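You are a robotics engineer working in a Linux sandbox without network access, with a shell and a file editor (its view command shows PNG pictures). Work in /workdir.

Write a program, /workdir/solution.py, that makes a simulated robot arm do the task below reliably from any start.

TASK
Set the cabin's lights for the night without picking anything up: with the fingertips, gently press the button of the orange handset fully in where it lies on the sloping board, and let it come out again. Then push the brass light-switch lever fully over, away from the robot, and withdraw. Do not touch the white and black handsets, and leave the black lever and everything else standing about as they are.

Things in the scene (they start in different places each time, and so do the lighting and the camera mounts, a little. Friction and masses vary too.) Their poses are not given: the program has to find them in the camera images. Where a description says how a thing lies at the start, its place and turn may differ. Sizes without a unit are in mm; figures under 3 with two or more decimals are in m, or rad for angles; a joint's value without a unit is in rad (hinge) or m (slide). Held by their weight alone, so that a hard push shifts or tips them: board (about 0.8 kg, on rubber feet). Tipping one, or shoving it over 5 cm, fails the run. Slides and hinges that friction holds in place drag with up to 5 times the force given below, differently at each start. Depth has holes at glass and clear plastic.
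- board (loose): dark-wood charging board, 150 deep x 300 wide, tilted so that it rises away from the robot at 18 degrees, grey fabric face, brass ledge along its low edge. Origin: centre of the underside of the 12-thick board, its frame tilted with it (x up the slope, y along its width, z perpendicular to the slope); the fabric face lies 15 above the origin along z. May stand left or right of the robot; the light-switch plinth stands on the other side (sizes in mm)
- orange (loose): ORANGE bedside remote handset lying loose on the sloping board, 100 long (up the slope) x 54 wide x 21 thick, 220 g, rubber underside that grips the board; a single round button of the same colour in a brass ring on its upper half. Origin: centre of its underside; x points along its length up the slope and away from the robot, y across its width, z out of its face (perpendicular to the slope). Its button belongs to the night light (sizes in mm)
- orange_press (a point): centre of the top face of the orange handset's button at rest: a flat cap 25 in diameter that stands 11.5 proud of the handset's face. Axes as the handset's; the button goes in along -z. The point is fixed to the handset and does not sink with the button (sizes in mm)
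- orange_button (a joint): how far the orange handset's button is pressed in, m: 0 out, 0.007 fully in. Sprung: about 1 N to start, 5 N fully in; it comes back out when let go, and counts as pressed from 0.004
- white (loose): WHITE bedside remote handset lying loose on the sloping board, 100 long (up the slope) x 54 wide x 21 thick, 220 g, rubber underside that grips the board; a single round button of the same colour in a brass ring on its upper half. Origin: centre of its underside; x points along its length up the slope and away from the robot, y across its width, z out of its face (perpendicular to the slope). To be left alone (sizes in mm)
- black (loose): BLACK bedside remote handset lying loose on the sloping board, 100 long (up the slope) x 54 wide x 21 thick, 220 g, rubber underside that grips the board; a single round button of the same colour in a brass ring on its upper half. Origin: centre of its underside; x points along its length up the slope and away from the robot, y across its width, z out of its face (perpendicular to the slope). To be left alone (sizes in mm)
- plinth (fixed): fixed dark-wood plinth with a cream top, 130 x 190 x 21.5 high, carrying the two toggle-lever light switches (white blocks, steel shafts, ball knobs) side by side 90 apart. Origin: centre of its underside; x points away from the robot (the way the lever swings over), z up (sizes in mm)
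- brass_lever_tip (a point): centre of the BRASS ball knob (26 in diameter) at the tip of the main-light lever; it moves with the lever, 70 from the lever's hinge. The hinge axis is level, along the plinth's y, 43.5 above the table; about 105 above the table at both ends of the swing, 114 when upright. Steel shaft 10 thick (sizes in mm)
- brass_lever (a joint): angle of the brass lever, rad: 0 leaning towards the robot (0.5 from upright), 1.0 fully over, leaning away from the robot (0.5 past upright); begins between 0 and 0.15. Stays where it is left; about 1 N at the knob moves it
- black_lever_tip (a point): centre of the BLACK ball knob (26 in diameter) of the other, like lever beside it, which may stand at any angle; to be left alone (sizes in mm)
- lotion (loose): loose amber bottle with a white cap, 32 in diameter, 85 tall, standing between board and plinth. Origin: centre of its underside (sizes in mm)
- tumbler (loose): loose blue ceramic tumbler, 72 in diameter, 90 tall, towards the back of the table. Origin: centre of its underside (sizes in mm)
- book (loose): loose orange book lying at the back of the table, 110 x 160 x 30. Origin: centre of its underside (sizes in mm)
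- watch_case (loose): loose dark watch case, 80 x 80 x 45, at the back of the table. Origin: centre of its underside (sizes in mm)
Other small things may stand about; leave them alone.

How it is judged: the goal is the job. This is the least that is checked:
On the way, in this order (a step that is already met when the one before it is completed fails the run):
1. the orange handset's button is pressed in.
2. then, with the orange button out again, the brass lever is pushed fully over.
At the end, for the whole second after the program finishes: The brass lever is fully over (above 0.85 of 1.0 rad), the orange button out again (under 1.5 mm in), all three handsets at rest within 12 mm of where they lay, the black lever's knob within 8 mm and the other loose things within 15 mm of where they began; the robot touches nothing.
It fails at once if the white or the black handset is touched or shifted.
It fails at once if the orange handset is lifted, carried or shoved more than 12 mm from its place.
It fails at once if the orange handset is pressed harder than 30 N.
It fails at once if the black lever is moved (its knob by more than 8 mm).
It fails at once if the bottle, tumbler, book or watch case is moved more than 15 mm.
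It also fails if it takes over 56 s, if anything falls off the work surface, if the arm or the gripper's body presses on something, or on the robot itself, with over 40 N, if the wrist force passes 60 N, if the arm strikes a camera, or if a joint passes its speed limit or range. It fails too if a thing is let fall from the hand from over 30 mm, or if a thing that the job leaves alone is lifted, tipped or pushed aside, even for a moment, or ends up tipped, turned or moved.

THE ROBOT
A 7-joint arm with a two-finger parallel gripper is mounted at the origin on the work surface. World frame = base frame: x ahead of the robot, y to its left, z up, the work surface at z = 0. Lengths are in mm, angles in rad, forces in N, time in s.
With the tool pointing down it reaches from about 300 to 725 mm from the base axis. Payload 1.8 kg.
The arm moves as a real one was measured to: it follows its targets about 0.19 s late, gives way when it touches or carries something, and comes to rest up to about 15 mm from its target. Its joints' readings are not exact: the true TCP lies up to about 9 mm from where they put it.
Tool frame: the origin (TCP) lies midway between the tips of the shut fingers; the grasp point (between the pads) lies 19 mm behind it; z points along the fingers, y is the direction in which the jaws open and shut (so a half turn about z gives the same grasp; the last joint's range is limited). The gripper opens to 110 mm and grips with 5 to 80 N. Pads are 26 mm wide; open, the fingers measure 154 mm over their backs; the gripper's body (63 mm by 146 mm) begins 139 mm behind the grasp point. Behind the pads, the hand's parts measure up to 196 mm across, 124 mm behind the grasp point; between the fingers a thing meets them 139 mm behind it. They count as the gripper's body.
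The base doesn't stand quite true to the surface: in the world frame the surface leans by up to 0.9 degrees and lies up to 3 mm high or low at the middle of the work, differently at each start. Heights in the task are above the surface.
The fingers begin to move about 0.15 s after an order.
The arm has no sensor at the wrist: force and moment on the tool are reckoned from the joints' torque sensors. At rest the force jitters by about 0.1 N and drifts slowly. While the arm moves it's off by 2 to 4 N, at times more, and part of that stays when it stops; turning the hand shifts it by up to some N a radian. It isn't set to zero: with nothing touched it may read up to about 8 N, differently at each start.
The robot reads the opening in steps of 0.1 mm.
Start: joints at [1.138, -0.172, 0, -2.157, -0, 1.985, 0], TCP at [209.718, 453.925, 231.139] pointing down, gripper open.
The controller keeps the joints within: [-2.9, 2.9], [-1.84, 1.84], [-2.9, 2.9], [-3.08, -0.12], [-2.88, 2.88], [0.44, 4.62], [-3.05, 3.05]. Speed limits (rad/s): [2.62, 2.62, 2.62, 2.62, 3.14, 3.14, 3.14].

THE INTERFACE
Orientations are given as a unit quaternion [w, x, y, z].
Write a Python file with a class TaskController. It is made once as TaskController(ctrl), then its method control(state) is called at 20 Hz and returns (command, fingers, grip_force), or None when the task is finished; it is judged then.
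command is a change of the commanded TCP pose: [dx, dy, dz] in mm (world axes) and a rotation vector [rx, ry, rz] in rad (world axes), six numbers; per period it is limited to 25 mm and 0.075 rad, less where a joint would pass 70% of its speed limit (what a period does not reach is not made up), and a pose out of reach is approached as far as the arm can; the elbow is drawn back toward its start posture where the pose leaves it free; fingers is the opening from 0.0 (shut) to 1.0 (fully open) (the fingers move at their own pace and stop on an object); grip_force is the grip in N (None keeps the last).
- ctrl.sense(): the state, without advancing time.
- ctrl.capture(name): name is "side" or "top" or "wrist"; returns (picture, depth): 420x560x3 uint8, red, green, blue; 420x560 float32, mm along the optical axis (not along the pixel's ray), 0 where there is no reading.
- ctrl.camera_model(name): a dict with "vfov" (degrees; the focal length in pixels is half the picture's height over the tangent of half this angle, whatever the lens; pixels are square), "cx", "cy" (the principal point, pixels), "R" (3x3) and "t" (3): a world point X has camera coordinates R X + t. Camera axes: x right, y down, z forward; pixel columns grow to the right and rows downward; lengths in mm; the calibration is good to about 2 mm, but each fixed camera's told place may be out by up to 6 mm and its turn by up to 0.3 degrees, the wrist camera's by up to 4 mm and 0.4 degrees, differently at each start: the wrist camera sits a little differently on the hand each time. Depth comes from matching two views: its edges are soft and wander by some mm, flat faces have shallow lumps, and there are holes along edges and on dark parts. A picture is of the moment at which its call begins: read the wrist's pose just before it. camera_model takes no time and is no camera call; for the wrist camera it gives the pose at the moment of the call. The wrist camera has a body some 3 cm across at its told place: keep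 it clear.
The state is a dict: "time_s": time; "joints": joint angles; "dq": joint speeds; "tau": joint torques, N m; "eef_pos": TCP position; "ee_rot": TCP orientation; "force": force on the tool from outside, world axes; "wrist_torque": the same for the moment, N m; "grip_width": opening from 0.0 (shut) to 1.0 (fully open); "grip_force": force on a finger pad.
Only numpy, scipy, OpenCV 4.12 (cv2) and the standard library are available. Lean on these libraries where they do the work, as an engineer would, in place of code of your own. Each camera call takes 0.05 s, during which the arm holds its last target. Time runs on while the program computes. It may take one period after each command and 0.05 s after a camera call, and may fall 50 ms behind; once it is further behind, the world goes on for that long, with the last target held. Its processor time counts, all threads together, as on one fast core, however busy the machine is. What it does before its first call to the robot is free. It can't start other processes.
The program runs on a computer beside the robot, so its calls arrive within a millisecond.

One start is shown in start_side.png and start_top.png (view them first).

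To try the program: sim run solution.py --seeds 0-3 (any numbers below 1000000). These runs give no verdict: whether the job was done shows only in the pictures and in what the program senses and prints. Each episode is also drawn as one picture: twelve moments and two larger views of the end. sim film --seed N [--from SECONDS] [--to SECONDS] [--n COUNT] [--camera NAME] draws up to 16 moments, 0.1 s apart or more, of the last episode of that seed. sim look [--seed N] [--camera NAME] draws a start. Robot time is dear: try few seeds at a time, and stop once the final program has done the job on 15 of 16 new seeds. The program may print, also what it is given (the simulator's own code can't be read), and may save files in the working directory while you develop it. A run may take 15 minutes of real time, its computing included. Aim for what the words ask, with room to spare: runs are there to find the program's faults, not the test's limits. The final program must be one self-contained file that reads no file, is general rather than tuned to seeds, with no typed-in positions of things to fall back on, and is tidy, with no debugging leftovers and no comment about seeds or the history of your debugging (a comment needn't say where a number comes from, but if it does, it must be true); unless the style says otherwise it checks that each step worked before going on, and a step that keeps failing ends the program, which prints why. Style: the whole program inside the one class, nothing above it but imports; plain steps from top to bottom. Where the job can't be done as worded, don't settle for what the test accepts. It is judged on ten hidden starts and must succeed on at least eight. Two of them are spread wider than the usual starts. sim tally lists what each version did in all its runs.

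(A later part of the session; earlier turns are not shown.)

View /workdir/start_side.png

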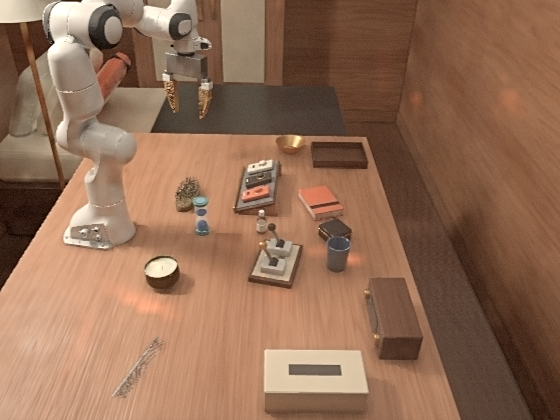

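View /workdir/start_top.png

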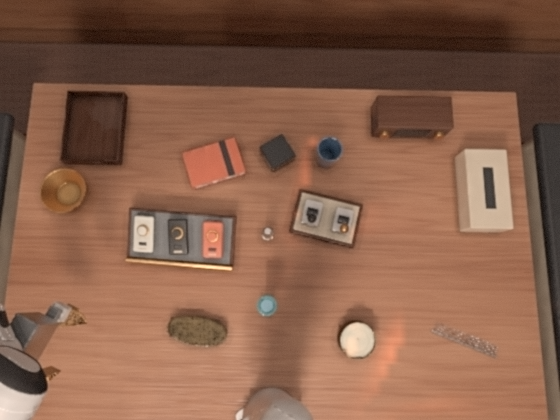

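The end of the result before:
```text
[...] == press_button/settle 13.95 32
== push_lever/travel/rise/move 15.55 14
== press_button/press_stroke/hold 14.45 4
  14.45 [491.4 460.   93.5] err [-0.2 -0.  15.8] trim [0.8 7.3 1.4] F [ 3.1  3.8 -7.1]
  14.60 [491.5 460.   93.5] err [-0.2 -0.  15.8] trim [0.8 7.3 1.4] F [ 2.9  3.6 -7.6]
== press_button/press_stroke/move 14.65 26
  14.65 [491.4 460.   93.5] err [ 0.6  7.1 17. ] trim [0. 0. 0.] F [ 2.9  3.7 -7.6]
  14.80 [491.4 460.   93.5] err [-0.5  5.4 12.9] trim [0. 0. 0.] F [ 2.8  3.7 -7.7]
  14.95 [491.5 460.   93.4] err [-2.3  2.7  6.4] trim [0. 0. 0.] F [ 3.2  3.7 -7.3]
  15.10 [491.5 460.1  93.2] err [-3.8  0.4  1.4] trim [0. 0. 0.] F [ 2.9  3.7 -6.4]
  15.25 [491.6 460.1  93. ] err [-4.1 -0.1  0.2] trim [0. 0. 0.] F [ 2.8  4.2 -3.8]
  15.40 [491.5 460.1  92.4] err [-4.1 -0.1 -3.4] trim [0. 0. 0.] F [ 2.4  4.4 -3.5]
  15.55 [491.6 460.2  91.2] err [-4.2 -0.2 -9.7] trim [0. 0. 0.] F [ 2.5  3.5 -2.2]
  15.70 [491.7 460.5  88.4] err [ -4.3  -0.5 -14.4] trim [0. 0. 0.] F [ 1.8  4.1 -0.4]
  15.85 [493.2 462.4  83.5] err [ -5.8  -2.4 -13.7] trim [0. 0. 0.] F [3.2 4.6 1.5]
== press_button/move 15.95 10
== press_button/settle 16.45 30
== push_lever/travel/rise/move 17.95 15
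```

```bash
cd /workdir; sed -n 1,270p solution.py; sim run solution.py --seeds 200-207 | grep -v -e drawn -e printed:
```

```text
import itertools
from collections import deque
from types import SimpleNamespace

import cv2
import numpy as np
from scipy import ndimage
from scipy.optimize import least_squares
from scipy.spatial.transform import Rotation


class TaskController:
    """Press the orange handset's button, then push the brass lever over.

    Both are done with the shut fingers. The top camera finds the things and
    the wrist camera measures them against the fingertips. Steps that take
    time are generators which yield one command per period. Units: mm, rad, N, s.
    """

    PERIOD = 0.05
    LAG_PERIODS = 5
    TRIM_GAIN = 0.07
    TRAVEL_HEIGHT = 235.0
    EASY_REACH = 710.0
    TRIES = 3
    GRIP_FORCE = 20.0
    FORCE_LIMIT = 16.0
    PAD_HALF_WIDTH = 13.0

    BOARD_SLOPE = np.radians(18)
    HANDSET_SIZE = (100.0, 54.0)
    CAP_DIAMETER = 25.0
    CAP_HEIGHT = 11.5
    BUTTON_TRAVEL = 7.0
    PRESS_FORCE = 8.0

    BLOCK_SIZE = (70.0, 50.0)
    SWITCH_SPACING = 90.0
    HINGE_HEIGHT = 43.5
    LEVER_LENGTH = 70.0
    LEVER_SWING = 1.0
    KNOB_RADIUS = 13.0
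    STOP_FORCE = 6.0

    class Failure(Exception):
        """A step cannot be done; the message says why."""

    def __init__(self, ctrl):
        self.ctrl = ctrl
        self.steps = self.run()
        self.forces = deque(maxlen=3)
        self.positions = deque(maxlen=8)
        self.camera_offset = np.zeros(3)

    def control(self, state):
        self.state = state
        self.pos = np.array(state["eef_pos"])
        self.rot = Rotation.from_quat(np.roll(state["ee_rot"], -1))
        self.forces.append(np.array(state["force"]))
        self.positions.append(self.pos)
        try:
            command = next(self.steps, None)
        except self.Failure as failure:
            print(f"Stopped: {failure}")
            return None
        return None if command is None else (command, 0.0, self.GRIP_FORCE)

    # ------------------------------------------------------------------ steps

    def run(self):
        self.start_path()
        handset = yield from self.observe("top", self.find_handset)
        switch = yield from self.observe("top", self.find_switch)
        yield from self.press_button(handset)
        yield from self.push_lever(switch)
        yield from self.rise()
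        print("Done: night light pressed, main light switched over.")

    def press_button(self, handset):
        """Measure the button from close by, press it and see it come out."""
        rot = self.tool_rotation(handset.yaw, self.BOARD_SLOPE)
        guess = handset.centre + rot.apply([15, 0, -self.CAP_HEIGHT])
        yield from self.travel(guess + rot.apply([-30, 0, -70]), rot)
        self.camera_offset = yield from self.observe("wrist", self.find_fingertips)
        button = yield from self.observe("wrist", self.find_button, guess)

        rot = Rotation.align_vectors([-button.normal], [rot.apply([0, 0, 1])])[0] * rot
        viewpoint = button.top + rot.apply([-20, 0, -40])
        yield from self.move(viewpoint, rot, 80)
        yield from self.settle(4.0)
        button = yield from self.observe("wrist", self.find_button, button.top)

        for _ in range(self.TRIES):
            pressed = yield from self.press_stroke(button, rot)
            yield from self.move(viewpoint, rot, 60)
            yield from self.settle(6.0)
            before, button = button, (yield from self.observe("wrist", self.find_button, button.top))
            shift = np.linalg.norm(button.top - before.top)
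            print(f"Button stands {button.height:.1f} mm proud, {shift:.1f} mm from where it was.")
            if button.height < before.height - 1.5:
                raise self.Failure("the orange button did not come out again")
            if shift > 8:
                raise self.Failure("the orange handset slid under the fingertips")
            if pressed:
                return
        raise self.Failure("the orange button would not go fully in")

    def press_stroke(self, button, rot):
        """Creep in until the button stalls under more than its spring's force. True if it did."""
        inward = -button.normal
        start = button.top - 16 * inward
        yield from self.move(start, rot, 50)
        yield from self.settle(4.0)

        free_forces = []
        for advance in np.arange(0, 55, 7 * self.PERIOD):
            depth = (self.pos - button.top) @ inward
            if depth < -3 or not free_forces:
                free_forces.append(self.force_against(inward))
            load = self.force_against(inward) - np.median(free_forces)
            bottomed = load > self.PRESS_FORCE and self.stalled(inward)
            if bottomed or load > self.FORCE_LIMIT or depth > self.BUTTON_TRAVEL + 7:
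                break
            # Trimming with the tips on the cap would drag the handset sideways.
            yield self.track(start + advance * inward, rot, free_axis=inward, trim=depth < -1)
        aside = np.linalg.norm(np.cross(self.pos - button.top, inward))
        print(f"Pressed {depth:.1f} mm deep with {load:.1f} N, {aside:.1f} mm off centre.")
        yield from self.hold(0.2)

        # Joint friction reverses on the way out: the trim no longer fits, and the
        # hand tends up the slope. Unload without the trim, aiming a little downhill.
        self.drop_trim()
        unloaded = self.pos + rot.apply([-4, 0, 0])
        yield from self.move(unloaded, rot, 35, trim=False)
        yield from self.move(unloaded - 24 * inward, rot, 35, trim=False)
        return bottomed and abs(depth - self.BUTTON_TRAVEL) < 4 and aside < 6

    def push_lever(self, switch):
        """Measure the brass lever from above, push it to its stop and see that it is over."""
        far_end = self.knob_at(switch, self.LEVER_SWING)
        lean = np.clip((np.hypot(*far_end[:2]) - self.EASY_REACH) / 350, 0, 0.3)
        rot = self.tool_rotation(switch.yaw, lean)
        viewpoint = switch.hinge + rot.apply([-45, 0, -130])
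        yield from self.travel(viewpoint, rot)
        switch = yield from self.observe("wrist", self.find_switch)

        for _ in range(self.TRIES):
            yield from self.push_stroke(switch, self.tool_rotation(switch.yaw, lean))
            yield from self.move(viewpoint, rot, 100)
            yield from self.settle(8.0)
            switch = yield from self.observe("wrist", self.find_switch)
            print(f"Brass lever at {switch.angle:.2f} rad.")
            if switch.angle > self.LEVER_SWING - 0.06:
                return
        raise self.Failure("the brass lever would not go fully over")

    def push_stroke(self, switch, rot):
        """Come down behind the knob and follow its arc with the fingers' flat side."""
        forward = switch.forward
        behind = self.tip_at(switch, switch.angle, rot) - 14 * forward + 6 * switch.up
        yield from self.move(behind + [0, 0, 45], rot, 100)
        yield from self.move(behind, rot, 60)
        yield from self.settle(2.0)
        expected = self.knob_at(switch, switch.angle)
        switch.hinge += (yield from self.observe("wrist", self.find_knob, expected)) - expected

        arc = np.array([self.tip_at(switch, angle, rot) for angle in np.linspace(switch.angle, self.LEVER_SWING, 30)])
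        along, across = arc @ forward, arc - np.outer(arc @ forward, forward)
        free_force = self.force_against(forward)
        yield from self.move(arc[0], rot, 20, free_axis=forward)
        target, stop = along[0], along[-1]
        while target < stop + 35:
            past = self.pos @ forward - stop
            load = self.force_against(forward) - free_force
            at_stop = past > -4 and load > self.STOP_FORCE and self.stalled(forward)
            if at_stop or load > self.FORCE_LIMIT or past > 8:
                break
            target += (24 if past < -12 else 10) * self.PERIOD
            # The arm gives way under load, so the height follows where the hand really is.
            level = across[np.argmin(np.abs(along - self.pos @ forward - 4))]
            yield self.track(level + target * forward, rot, free_axis=forward)
        print(f"Pushed with {load:.1f} N to {past:+.1f} mm from the expected stop.")

        clear = self.pos - 18 * forward + [0, 0, 5]
        yield from self.move(clear, rot, 50, trim=False)
        yield from self.move(clear + [0, 0, 45], rot, 100)

    def tip_at(self, switch, angle, rot):
        """The TCP when the fingers bear on the knob; it rolls towards the tips as it goes over."""
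        overlap = 12 + 6 * (self.LEVER_SWING - angle)
        return self.knob_at(switch, angle) + rot.apply([-self.PAD_HALF_WIDTH - self.KNOB_RADIUS, 0, overlap])

    def knob_at(self, switch, angle):
        from_upright = angle - self.LEVER_SWING / 2
        return switch.hinge + self.LEVER_LENGTH * (
            np.sin(from_upright) * switch.forward + np.cos(from_upright) * switch.up)

    # ----------------------------------------------------------------- motion

    @staticmethod
    def tool_rotation(yaw, lean):
        """Fingers down, camera side towards `yaw`, the tips swung that way by `lean`."""
        return Rotation.from_euler("ZYX", [yaw, -lean, np.pi])

    def force_against(self, direction):
        return -np.mean(self.forces, axis=0) @ direction

    def stalled(self, direction):
        return (self.positions[-1] - self.positions[0]) @ direction < 0.4

    def start_path(self):
        self.sent_pos, self.sent_rot = self.pos, self.rot
        self.path = deque([(self.pos, self.rot)], maxlen=self.LAG_PERIODS)
        self.trim_pos, self.trim_rot = np.zeros(3), np.zeros(3)

    def drop_trim(self):
        """Go on from the position last commanded, without a position trim."""
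        self.path.append((self.sent_pos, self.path[-1][1]))
        self.trim_pos = np.zeros(3)

    def track(self, pos, rot, free_axis=None, trim=True):
        """One period's command towards a pose.

        On slow paths a trim takes out the arm's standing error, except along
        `free_axis`, where the fingers may be bearing on something.
        """
        due_pos, due_rot = self.path[0]
        if trim and np.linalg.norm(pos - due_pos) < 10:
            error = due_pos - self.pos
            if free_axis is not None:
                error -= (error @ free_axis) * free_axis
            turn = (due_rot * self.rot.inv()).as_rotvec()
            self.trim_pos = np.clip(self.trim_pos + self.TRIM_GAIN * np.clip(error, -4, 4), -20, 20)
            self.trim_rot = np.clip(self.trim_rot + self.TRIM_GAIN * np.clip(turn, -0.01, 0.01), -0.05, 0.05)
        self.path.append((pos, rot))
        pos, rot = pos + self.trim_pos, Rotation.from_rotvec(self.trim_rot) * rot
        command = np.r_[pos - self.sent_pos, (rot * self.sent_rot.inv()).as_rotvec()]
        self.sent_pos, self.sent_rot = pos, rot
        return command

    def move(self, pos, rot, speed, **options):
        """Straight, eased move at a mean speed."""
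        pos0, rot0 = self.path[-1]
        turn = (rot * rot0.inv()).as_rotvec()
        duration = max(np.linalg.norm(pos - pos0) / speed, np.linalg.norm(turn) / 0.6, 0.3)
        for phase in np.linspace(0, np.pi, int(duration / self.PERIOD) + 2)[1:]:
            share = (1 - np.cos(phase)) / 2
            yield self.track(pos0 + share * (pos - pos0), Rotation.from_rotvec(share * turn) * rot0, **options)

    def hold(self, seconds):
        for _ in range(round(seconds / self.PERIOD)):
            yield np.zeros(6)

    def settle(self, tolerance):
        """Wait for the hand to come to rest at the end of the path."""
        pos, rot = self.path[-1]
        calm = 0
        for _ in range(round(2.5 / self.PERIOD)):
            last = self.pos
            yield self.track(pos, rot)
            error = np.linalg.norm(pos - self.pos)
            calm = calm + 1 if error < tolerance and np.linalg.norm(self.pos - last) < 0.35 else 0
            if calm >= 4:
                return
        if error > tolerance + 6:
            raise self.Failure(f"the arm stays {error:.0f} mm from its target")

    def rise(self):
        pos, rot = self.path[-1]
        yield from self.move(np.r_[pos[:2], max(pos[2], self.TRAVEL_HEIGHT)], rot, 170)
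seed 200: ran (33.3 s)
  peaks (forces smoothed over 0.04 s; joint_speed as a share of its limit): {'wrist_N': 8.61, 'joint_speed': 0.35}
    Pressed 7.0 mm deep with 8.0 N, 0.5 mm off centre.
    Button stands 11.4 mm proud, 0.2 mm from where it was.
    Pushed with 7.1 N to +1.7 mm from the expected stop.
    Brass lever at 1.01 rad.
    Done: night light pressed, main light switched over.
seed 201: ran (31.1 s)
  peaks (forces smoothed over 0.04 s; joint_speed as a share of its limit): {'wrist_N': 9.41, 'joint_speed': 0.21}
    Pressed 6.3 mm deep with 8.2 N, 1.2 mm off centre.
    Button stands 11.5 mm proud, 0.2 mm from where it was.
    Pushed with 6.1 N to +2.0 mm from the expected stop.
    Brass lever at 1.01 rad.
    Done: night light pressed, main light switched over.
seed 202: ran (30.75 s)
  peaks (forces smoothed over 0.04 s; joint_speed as a share of its limit): {'wrist_N': 9.33, 'joint_speed': 0.33}
    Pressed 5.9 mm deep with 8.4 N, 0.5 mm off centre.
    Button stands 11.4 mm proud, 0.2 mm from where it was.
    Pushed with 6.0 N to +2.0 mm from the expected stop.
    Brass lever at 1.01 rad.
    Done: night light pressed, main light switched over.
seed 203: ran (30.45 s)
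  peaks (forces smoothed over 0.04 s; joint_speed as a share of its limit): {'wrist_N': 11.07, 'joint_speed': 0.37}
    Pressed 6.3 mm deep with 8.3 N, 0.5 mm off centre.
    Button stands 11.3 mm proud, 0.2 mm from where it was.
    Pushed with 6.2 N to +1.5 mm from the expected stop.
    Brass lever at 1.02 rad.
    Done: night light pressed, main light switched over.
seed 204: ran (32.15 s)
  peaks (forces smoothed over 0.04 s; joint_speed as a share of its limit): {'wrist_N': 8.86, 'joint_speed': 0.24}
    Pressed 6.3 mm deep with 8.0 N, 0.6 mm off centre.
    Button stands 11.3 mm proud, 0.2 mm from where it was.
    Pushed with 6.0 N to +1.8 mm from the expected stop.
    Brass lever at 1.01 rad.
    Done: night light pressed, main light switched over.
seed 205: ran (32.35 s)
  peaks (forces smoothed over 0.04 s; joint_speed as a share of its limit): {'wrist_N': 10.54, 'joint_speed': 0.36}
    Pressed 8.5 mm deep with 8.1 N, 0.2 mm off centre.
    Button stands 11.4 mm proud, 0.5 mm from where it was.
    Pushed with 6.1 N to +2.3 mm from the expected stop.
    Brass lever at 1.02 rad.
    Done: night light pressed, main light switched over.
seed 206: ran (31.9 s)
  peaks (forces smoothed over 0.04 s; joint_speed as a share of its limit): {'wrist_N': 9.68, 'joint_speed': 0.25}
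    Pressed 6.6 mm deep with 8.1 N, 0.3 mm off centre.
    Button stands 11.3 mm proud, 0.1 mm from where it was.
    Pushed with 6.0 N to +1.0 mm from the expected stop.
    Brass lever at 1.00 rad.
    Done: night light pressed, main light switched over.
seed 207: ran (31.0 s)
  peaks (forces smoothed over 0.04 s; joint_speed as a share of its limit): {'wrist_N': 8.46, 'joint_speed': 0.25}
    Pressed 8.6 mm deep with 8.4 N, 0.7 mm off centre.
    Button stands 11.3 mm proud, 0.5 mm from where it was.
    Pushed with 6.0 N to +1.6 mm from the expected stop.
    Brass lever at 1.01 rad.
    Done: night light pressed, main light switched over.
8 run
```

```bash
cd /workdir; sim run solution.py --seeds 208-215 | grep -v -e drawn -e printed:; cat > cmp.py <<'E'
import cv2,glob,subprocess,numpy as np
t=[]
for s in range(200,216):
    p=subprocess.run(['sim','look','--seed',str(s),'--camera','top'],capture_output=True,text=True).stdout.split()[-1]
    a=cv2.imread(p); f=cv2.imread(glob.glob(f'pics/film_*_{s}.png')[0])
    b=cv2.resize(f[675:,600:],(560,420),interpolation=cv2.INTER_AREA); w=cv2.resize(f[675:,:600],(330,250),interpolation=cv2.INTER_AREA)
    c=np.s_[90:340,110:440]
    t.append(np.hstack([a[c],np.clip(cv2.absdiff(a,b)[c].astype(int)*3,0,255).astype('u1'),w]))
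for k in (0,1): cv2.imwrite(f'm{k}.png',np.vstack([np.hstack(t[i:i+2]) for i in range(8*k,8*k+8,2)]))
E
python3 cmp.py; sim tally
```

View /workdir/m0.png

View /workdir/m1.png

```text
seed 208: ran (34.9 s)
  peaks (forces smoothed over 0.04 s; joint_speed as a share of its limit): {'wrist_N': 9.25, 'joint_speed': 0.38}
    Pressed 8.5 mm deep with 8.1 N, 0.6 mm off centre.
    Button stands 11.4 mm proud, 0.2 mm from where it was.
    Pushed with 6.1 N to +1.2 mm from the expected stop.
    Brass lever at 1.01 rad.
    Done: night light pressed, main light switched over.
seed 209: ran (31.25 s)
  peaks (forces smoothed over 0.04 s; joint_speed as a share of its limit): {'wrist_N': 8.42, 'joint_speed': 0.25}
    Pressed 7.8 mm deep with 8.1 N, 0.2 mm off centre.
    Button stands 11.3 mm proud, 0.1 mm from where it was.
    Pushed with 6.1 N to +2.0 mm from the expected stop.
    Brass lever at 1.02 rad.
    Done: night light pressed, main light switched over.
seed 210: ran (31.75 s, 0.05 s of it while the program computed)
  peaks (forces smoothed over 0.04 s; joint_speed as a share of its limit): {'wrist_N': 9.76, 'joint_speed': 0.45}
    Pressed 7.8 mm deep with 9.2 N, 0.4 mm off centre.
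    Button stands 11.4 mm proud, 1.1 mm from where it was.
    Pushed with 6.1 N to +1.9 mm from the expected stop.
    Brass lever at 1.01 rad.
    Done: night light pressed, main light switched over.
seed 211: ran (32.6 s)
  peaks (forces smoothed over 0.04 s; joint_speed as a share of its limit): {'wrist_N': 9.37, 'joint_speed': 0.27}
    Pressed 8.2 mm deep with 8.0 N, 0.5 mm off centre.
    Button stands 11.3 mm proud, 0.5 mm from where it was.
    Pushed with 6.1 N to +1.9 mm from the expected stop.
    Brass lever at 1.02 rad.
    Done: night light pressed, main light switched over.
seed 212: ran (31.35 s)
  peaks (forces smoothed over 0.04 s; joint_speed as a share of its limit): {'wrist_N': 9.68, 'joint_speed': 0.27}
    Pressed 6.7 mm deep with 8.1 N, 0.4 mm off centre.
    Button stands 11.4 mm proud, 0.1 mm from where it was.
    Pushed with 6.1 N to +2.1 mm from the expected stop.
    Brass lever at 1.02 rad.
    Done: night light pressed, main light switched over.
seed 213: ran (31.8 s)
  peaks (forces smoothed over 0.04 s; joint_speed as a share of its limit): {'wrist_N': 10.9, 'joint_speed': 0.29}
    Pressed 5.7 mm deep with 8.1 N, 0.3 mm off centre.
    Button stands 11.4 mm proud, 0.3 mm from where it was.
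    Pushed with 6.1 N to +1.0 mm from the expected stop.
    Brass lever at 1.02 rad.
    Done: night light pressed, main light switched over.
seed 214: ran (30.45 s)
  peaks (forces smoothed over 0.04 s; joint_speed as a share of its limit): {'wrist_N': 10.3, 'joint_speed': 0.29}
    Pressed 6.9 mm deep with 8.1 N, 0.2 mm off centre.
    Button stands 11.2 mm proud, 0.3 mm from where it was.
    Pushed with 6.0 N to +1.7 mm from the expected stop.
    Brass lever at 1.02 rad.
    Done: night light pressed, main light switched over.
seed 215: ran (32.35 s)
  peaks (forces smoothed over 0.04 s; joint_speed as a share of its limit): {'wrist_N': 9.16, 'joint_speed': 0.27}
    Pressed 5.8 mm deep with 8.2 N, 0.8 mm off centre.
    Button stands 11.5 mm proud, 0.2 mm from where it was.
    Pushed with 6.1 N to +1.9 mm from the expected stop.
    Brass lever at 1.01 rad.
    Done: night light pressed, main light switched over.
8 run
version 1, probe.py: 2 runs, on seeds 0-1; peak wrist force 0 N, highest fall 0 mm, largest shift of a thing to be left alone 0 mm
version 2, probe2.py: 2 runs, on seeds 5-6; peak wrist force 3 N, highest fall 0 mm, largest shift of a thing to be left alone 0 mm
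version 3, dev.py: 2 runs, on seeds 0-1; peak wrist force 10 N, highest fall 0 mm, largest shift of a thing to be left alone 0 mm
version 4, probe3.py: 24 runs, on seeds 10-33; peak wrist force 0 N, highest fall 0 mm, largest shift of a thing to be left alone 0 mm
version 5, dev.py: 3 runs, on seeds 6,28,30; peak wrist force 10 N, highest fall 0 mm, largest shift of a thing to be left alone 0 mm
version 6, solution.py: 6 runs, on seeds 100-105; peak wrist force 10 N, highest fall 0 mm, largest shift of a thing to be left alone 4 mm
version 7, dev.py: 1 runs, on seeds 104; peak wrist force 10 N, highest fall 0 mm, largest shift of a thing to be left alone 4 mm
version 8, dev.py: 3 runs, on seeds 101,104-105; peak wrist force 10 N, highest fall 0 mm, largest shift of a thing to be left alone 3 mm
version 9, dev.py: 2 runs, on seeds 101,104; peak wrist force 10 N, highest fall 0 mm, largest shift of a thing to be left alone 0 mm
version 10, solution.py as it stands: 16 runs, on seeds 200-215; peak wrist force 11 N, highest fall 0 mm, largest shift of a thing to be left alone 0 mm
```

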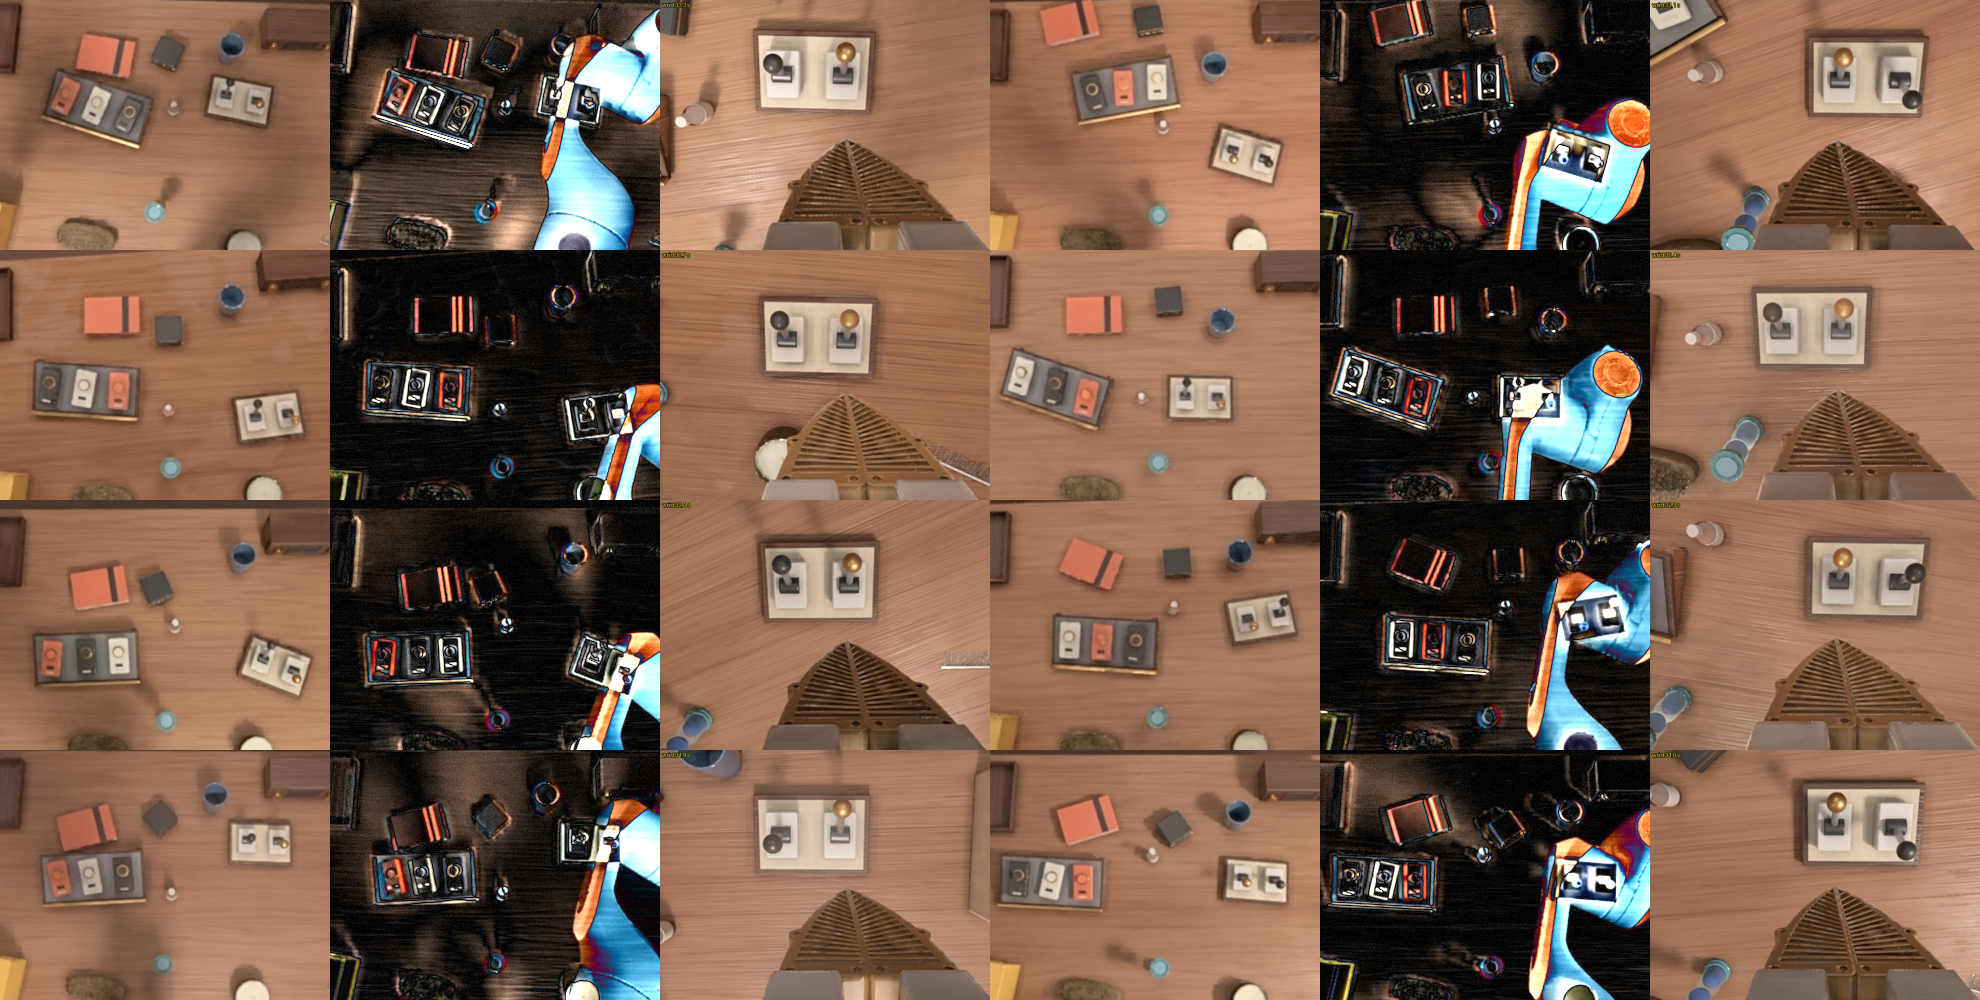

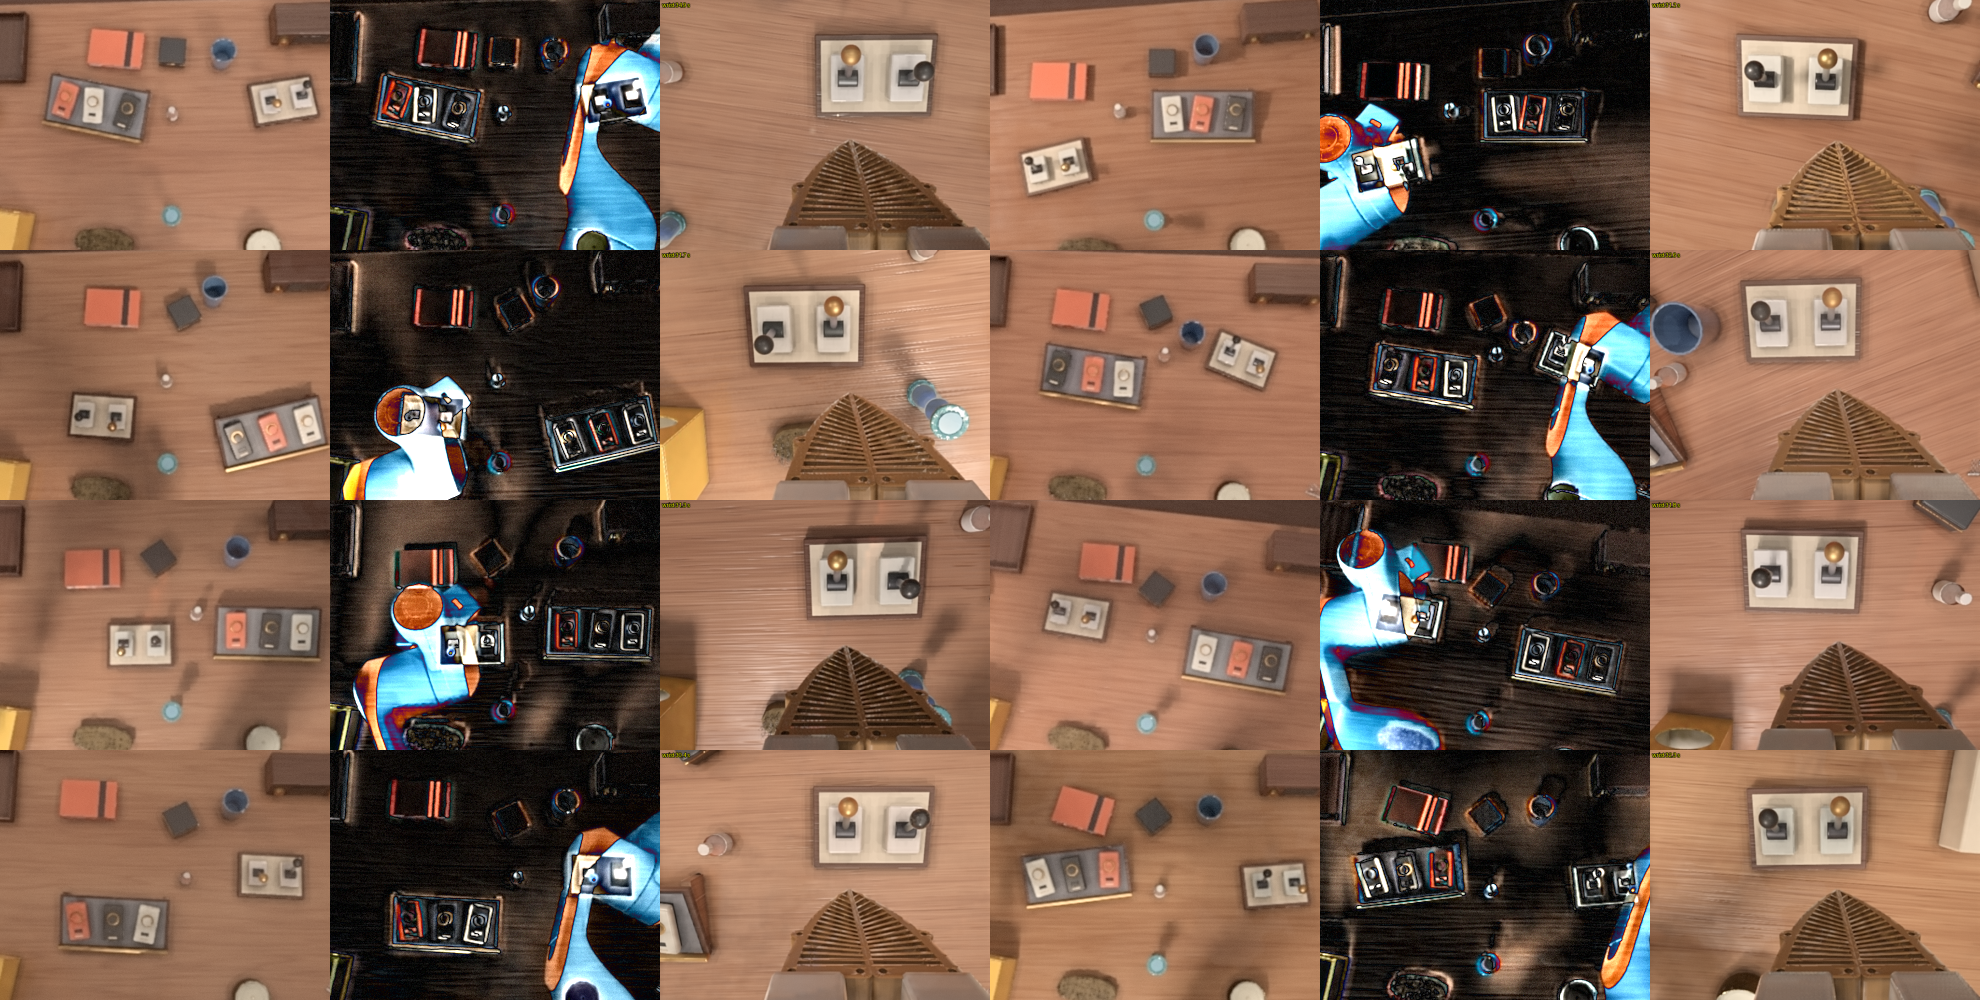

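```bash
cd /workdir; sim tally | tail -1; grep -nEi 'seed|pickle|open\(|debug' solution.py; sed -n '270,$p' solution.py
```

```text
version 10, solution.py as it stands: 16 runs, on seeds 200-215; peak wrist force 11 N, highest fall 0 mm, largest shift of a thing to be left alone 0 mm
        yield from self.move(np.r_[pos[:2], max(pos[2], self.TRAVEL_HEIGHT)], rot, 170)

    def travel(self, pos, rot):
        """Go up, across above everything on the table, and down."""
        yield from self.rise()
        yield from self.move(np.r_[pos[:2], self.TRAVEL_HEIGHT], rot, 250)
        yield from self.move(pos, rot, 120)
        yield from self.settle(8.0)

    # ------------------------------------------------------------- perception

    def observe(self, camera, finder, *args):
        """Run a finder on fresh pictures until it succeeds or has failed too often."""
        for attempt in range(1, self.TRIES + 1):
            try:
                return finder(self.capture(camera), *args)
            except self.Failure:
                if attempt == self.TRIES:
                    raise
            yield from self.hold(0.2)

    def capture(self, camera):
        """A picture with the world point of each pixel."""
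        model = self.ctrl.camera_model(camera)
        rgb, depth = self.ctrl.capture(camera)
        focal = depth.shape[0] / 2 / np.tan(np.radians(model["vfov"]) / 2)
        rows, cols = np.indices(depth.shape)
        local = np.dstack([(cols - model["cx"]) * depth / focal, (rows - model["cy"]) * depth / focal, depth])
        points = (local - model["t"]) @ np.asarray(model["R"])
        if camera == "wrist":
            points -= self.rot.apply(self.camera_offset)
        return SimpleNamespace(rgb=rgb.astype(float), points=points, valid=depth > 0)

    def fit_plane(self, points, normal, tolerances, what):
        """Refine the plane that most points lie in, from a guess of its normal."""
        if len(points) < 100:
            raise self.Failure(f"cannot see {what}")
        levels = points @ normal
        distance = levels - np.percentile(levels, 40, method="nearest")
        for tolerance in tolerances:
            inliers = points[np.abs(distance) < tolerance]
            if len(inliers) < 50:
                raise self.Failure(f"cannot make out {what}")
            centre = inliers.mean(axis=0)
            normal = np.linalg.eigh(np.cov(inliers.T))[1][:, 0]
            normal *= np.sign(normal[2])
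            distance = (points - centre) @ normal
        return centre, normal

    def heights(self, view):
        """Each pixel's height above the table, and the table's normal."""
        x, y, z = np.moveaxis(view.points, 2, 0)
        low = view.valid & (np.abs(z) < 30) & (x > 200) & (x < 850) & (np.abs(y) < 550)
        centre, up = self.fit_plane(view.points[low][::7], np.array([0, 0, 1.0]), (10, 6, 4), "the table")
        return (view.points - centre) @ up, up

    @staticmethod
    def blobs(view, mask):
        """Point sets of the mask's connected parts, with pinholes bridged and slivers dropped."""
        mask = mask & view.valid
        solid = ndimage.binary_opening(mask | (ndimage.binary_closing(mask) & ~view.valid), np.ones((3, 3)))
        labels, _ = ndimage.label(solid)
        parts = [view.points[box][(labels[box] == index) & mask[box]]
                 for index, box in enumerate(ndimage.find_objects(labels), 1)]
        return [part for part in parts if len(part) >= 20]

    @staticmethod
    def footprint(points):
        """Centre, (long, short) sides and heading of the long side of the enclosing rectangle."""
        centre, sides, degrees = cv2.minAreaRect(points[:, :2].astype(np.float32))
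        degrees += 90 * (sides[0] < sides[1])
        return np.array(centre), np.sort(sides)[::-1], np.radians((degrees + 90) % 180 - 90)

    @staticmethod
    def is_orange(view, share):
        """Pixels whose green and blue are under the given share of their red."""
        red, green, blue = np.moveaxis(view.rgb, 2, 0)
        return view.valid & (np.maximum(green, blue) < share * red) & (red > 70)

    def find_handset(self, view):
        """The orange patch of a handset's size that slopes like the board."""
        height, _ = self.heights(view)
        raised = (height > 40) & (height < 105)
        parts = [part for share in (0.62, 0.68, 0.75)
                 for part in self.blobs(view, raised & self.is_orange(view, share))]
        found = []
        for part in parts:
            _, sides, yaw = self.footprint(part)
            misfit = np.abs(sides - self.HANDSET_SIZE).max()
            normal = np.linalg.eigh(np.cov(part.T))[1][:, 0]
            if misfit < 30 and abs(np.arccos(abs(normal[2])) - self.BOARD_SLOPE) < 0.2:
                found.append(SimpleNamespace(centre=part.mean(axis=0), yaw=yaw, misfit=misfit))
        if not found:
            raise self.Failure("cannot find the orange handset")
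        return min(found, key=lambda handset: handset.misfit)

    def find_fingertips(self, view):
        """Where the wrist camera sees the TCP, in the tool frame: the error of its mount."""
        x, y, z = self.rot.inv().apply(view.points[view.valid] - self.pos).T
        side = (np.abs(x - self.PAD_HALF_WIDTH) < 9) & (np.abs(y) < 50) & (z > -75) & (z < -25)
        if self.state["grip_width"] > 0.02 or side.sum() < 1000:
            raise self.Failure("cannot see the fingers shut")
        face, middle = np.percentile(x[side], 85), np.percentile(y[side], [5, 95]).mean()
        seam = (np.abs(x - face) < 2.5) & (np.abs(y - middle) < 3) & (z > -30) & (z < 8)
        if seam.sum() < 20:
            raise self.Failure("cannot see the fingertips")
        return np.array([face - self.PAD_HALF_WIDTH, middle, np.percentile(z[seam], 97)])

    def find_button(self, view, guess):
        """The cap standing proud of the orange face near `guess`."""
        distance = np.linalg.norm(view.points - guess, axis=2)
        orange = ndimage.binary_erosion(self.is_orange(view, 0.76)) & (distance < 60)
        centre, normal = self.fit_plane(
            view.points[orange], self.rot.apply([0, 0, -1]), (6, 3, 1.5, 1.5), "the orange handset's face")
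        height = (view.points - centre) @ normal
        for part in self.blobs(view, (height > 0.55 * self.CAP_HEIGHT) & (height < 16) & (distance < 45)):
            proud = np.median((part - centre) @ normal)
            flat = part - np.outer((part - centre) @ normal - proud, normal)
            top = flat.mean(axis=0)
            diameter = 3 * np.linalg.norm(flat - top, axis=1).mean()
            if abs(diameter - self.CAP_DIAMETER) < 5:
                return SimpleNamespace(top=top, normal=normal, height=proud)
        raise self.Failure("cannot find the orange button standing out")

    def find_switch(self, view):
        """Hinge, heading and angle of the brass lever, from the two blocks and their knobs."""
        height, up = self.heights(view)
        blocks = []
        for part in self.blobs(view, (height > 34) & (height < 62)):
            centre, sides, _ = self.footprint(part)
            if np.abs(sides - self.BLOCK_SIZE).max() > 20:
                continue
            near = np.linalg.norm(view.points[..., :2] - centre, axis=2) < 54
            knob = view.valid & near & (height > 100) & (height < 135)
            if knob.sum() >= 12:
                red, _, blue = view.rgb[knob].T
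                blocks.append(SimpleNamespace(centre=centre, knob=view.points[knob], knob_height=height[knob],
                                              warmth=np.mean(red - blue)))
        pairs = [pair for pair in itertools.combinations(blocks, 2)
                 if abs(np.linalg.norm(pair[0].centre - pair[1].centre) - self.SWITCH_SPACING) < 10]
        if not pairs:
            raise self.Failure("cannot find the two light switches")
        black, brass = sorted(pairs[0], key=lambda block: block.warmth)
        if brass.warmth < black.warmth + 10:
            raise self.Failure("cannot tell the brass knob from the black one")

        forward = np.cross(np.r_[brass.centre - black.centre, 0], up)
        forward *= np.sign(forward[0]) / np.linalg.norm(forward)
        table = np.mean(brass.knob[:, 2] - brass.knob_height)
        hinge = np.r_[brass.centre, table + self.HINGE_HEIGHT]
        knob = self.fit_knob(brass.knob)
        lever = knob - hinge
        if abs(np.linalg.norm(lever) - self.LEVER_LENGTH) > 10:
            raise self.Failure("the brass knob is not where its lever would put it")
        angle = np.arctan2(lever @ forward, lever @ up) + self.LEVER_SWING / 2
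        switch = SimpleNamespace(hinge=hinge, forward=forward, up=up, angle=angle,
                                 yaw=np.arctan2(forward[1], forward[0]))
        # The knob is measured more sharply than the block, so the arc is laid through it.
        switch.hinge = hinge + knob - self.knob_at(switch, angle)
        return switch

    def find_knob(self, view, guess):
        """Centre of the knob near `guess`."""
        near = view.valid & (np.linalg.norm(view.points - guess, axis=2) < self.KNOB_RADIUS + 7)
        if near.sum() < 300:
            raise self.Failure("cannot see the brass knob ahead of the fingers")
        return self.fit_knob(view.points[near])

    def fit_knob(self, points):
        """Centre of a knob from points on its upper side."""
        return least_squares(lambda centre: np.linalg.norm(points - centre, axis=1) - self.KNOB_RADIUS,
                             np.median(points, axis=0) - [0, 0, 0.7 * self.KNOB_RADIUS], loss="cauchy").x
```

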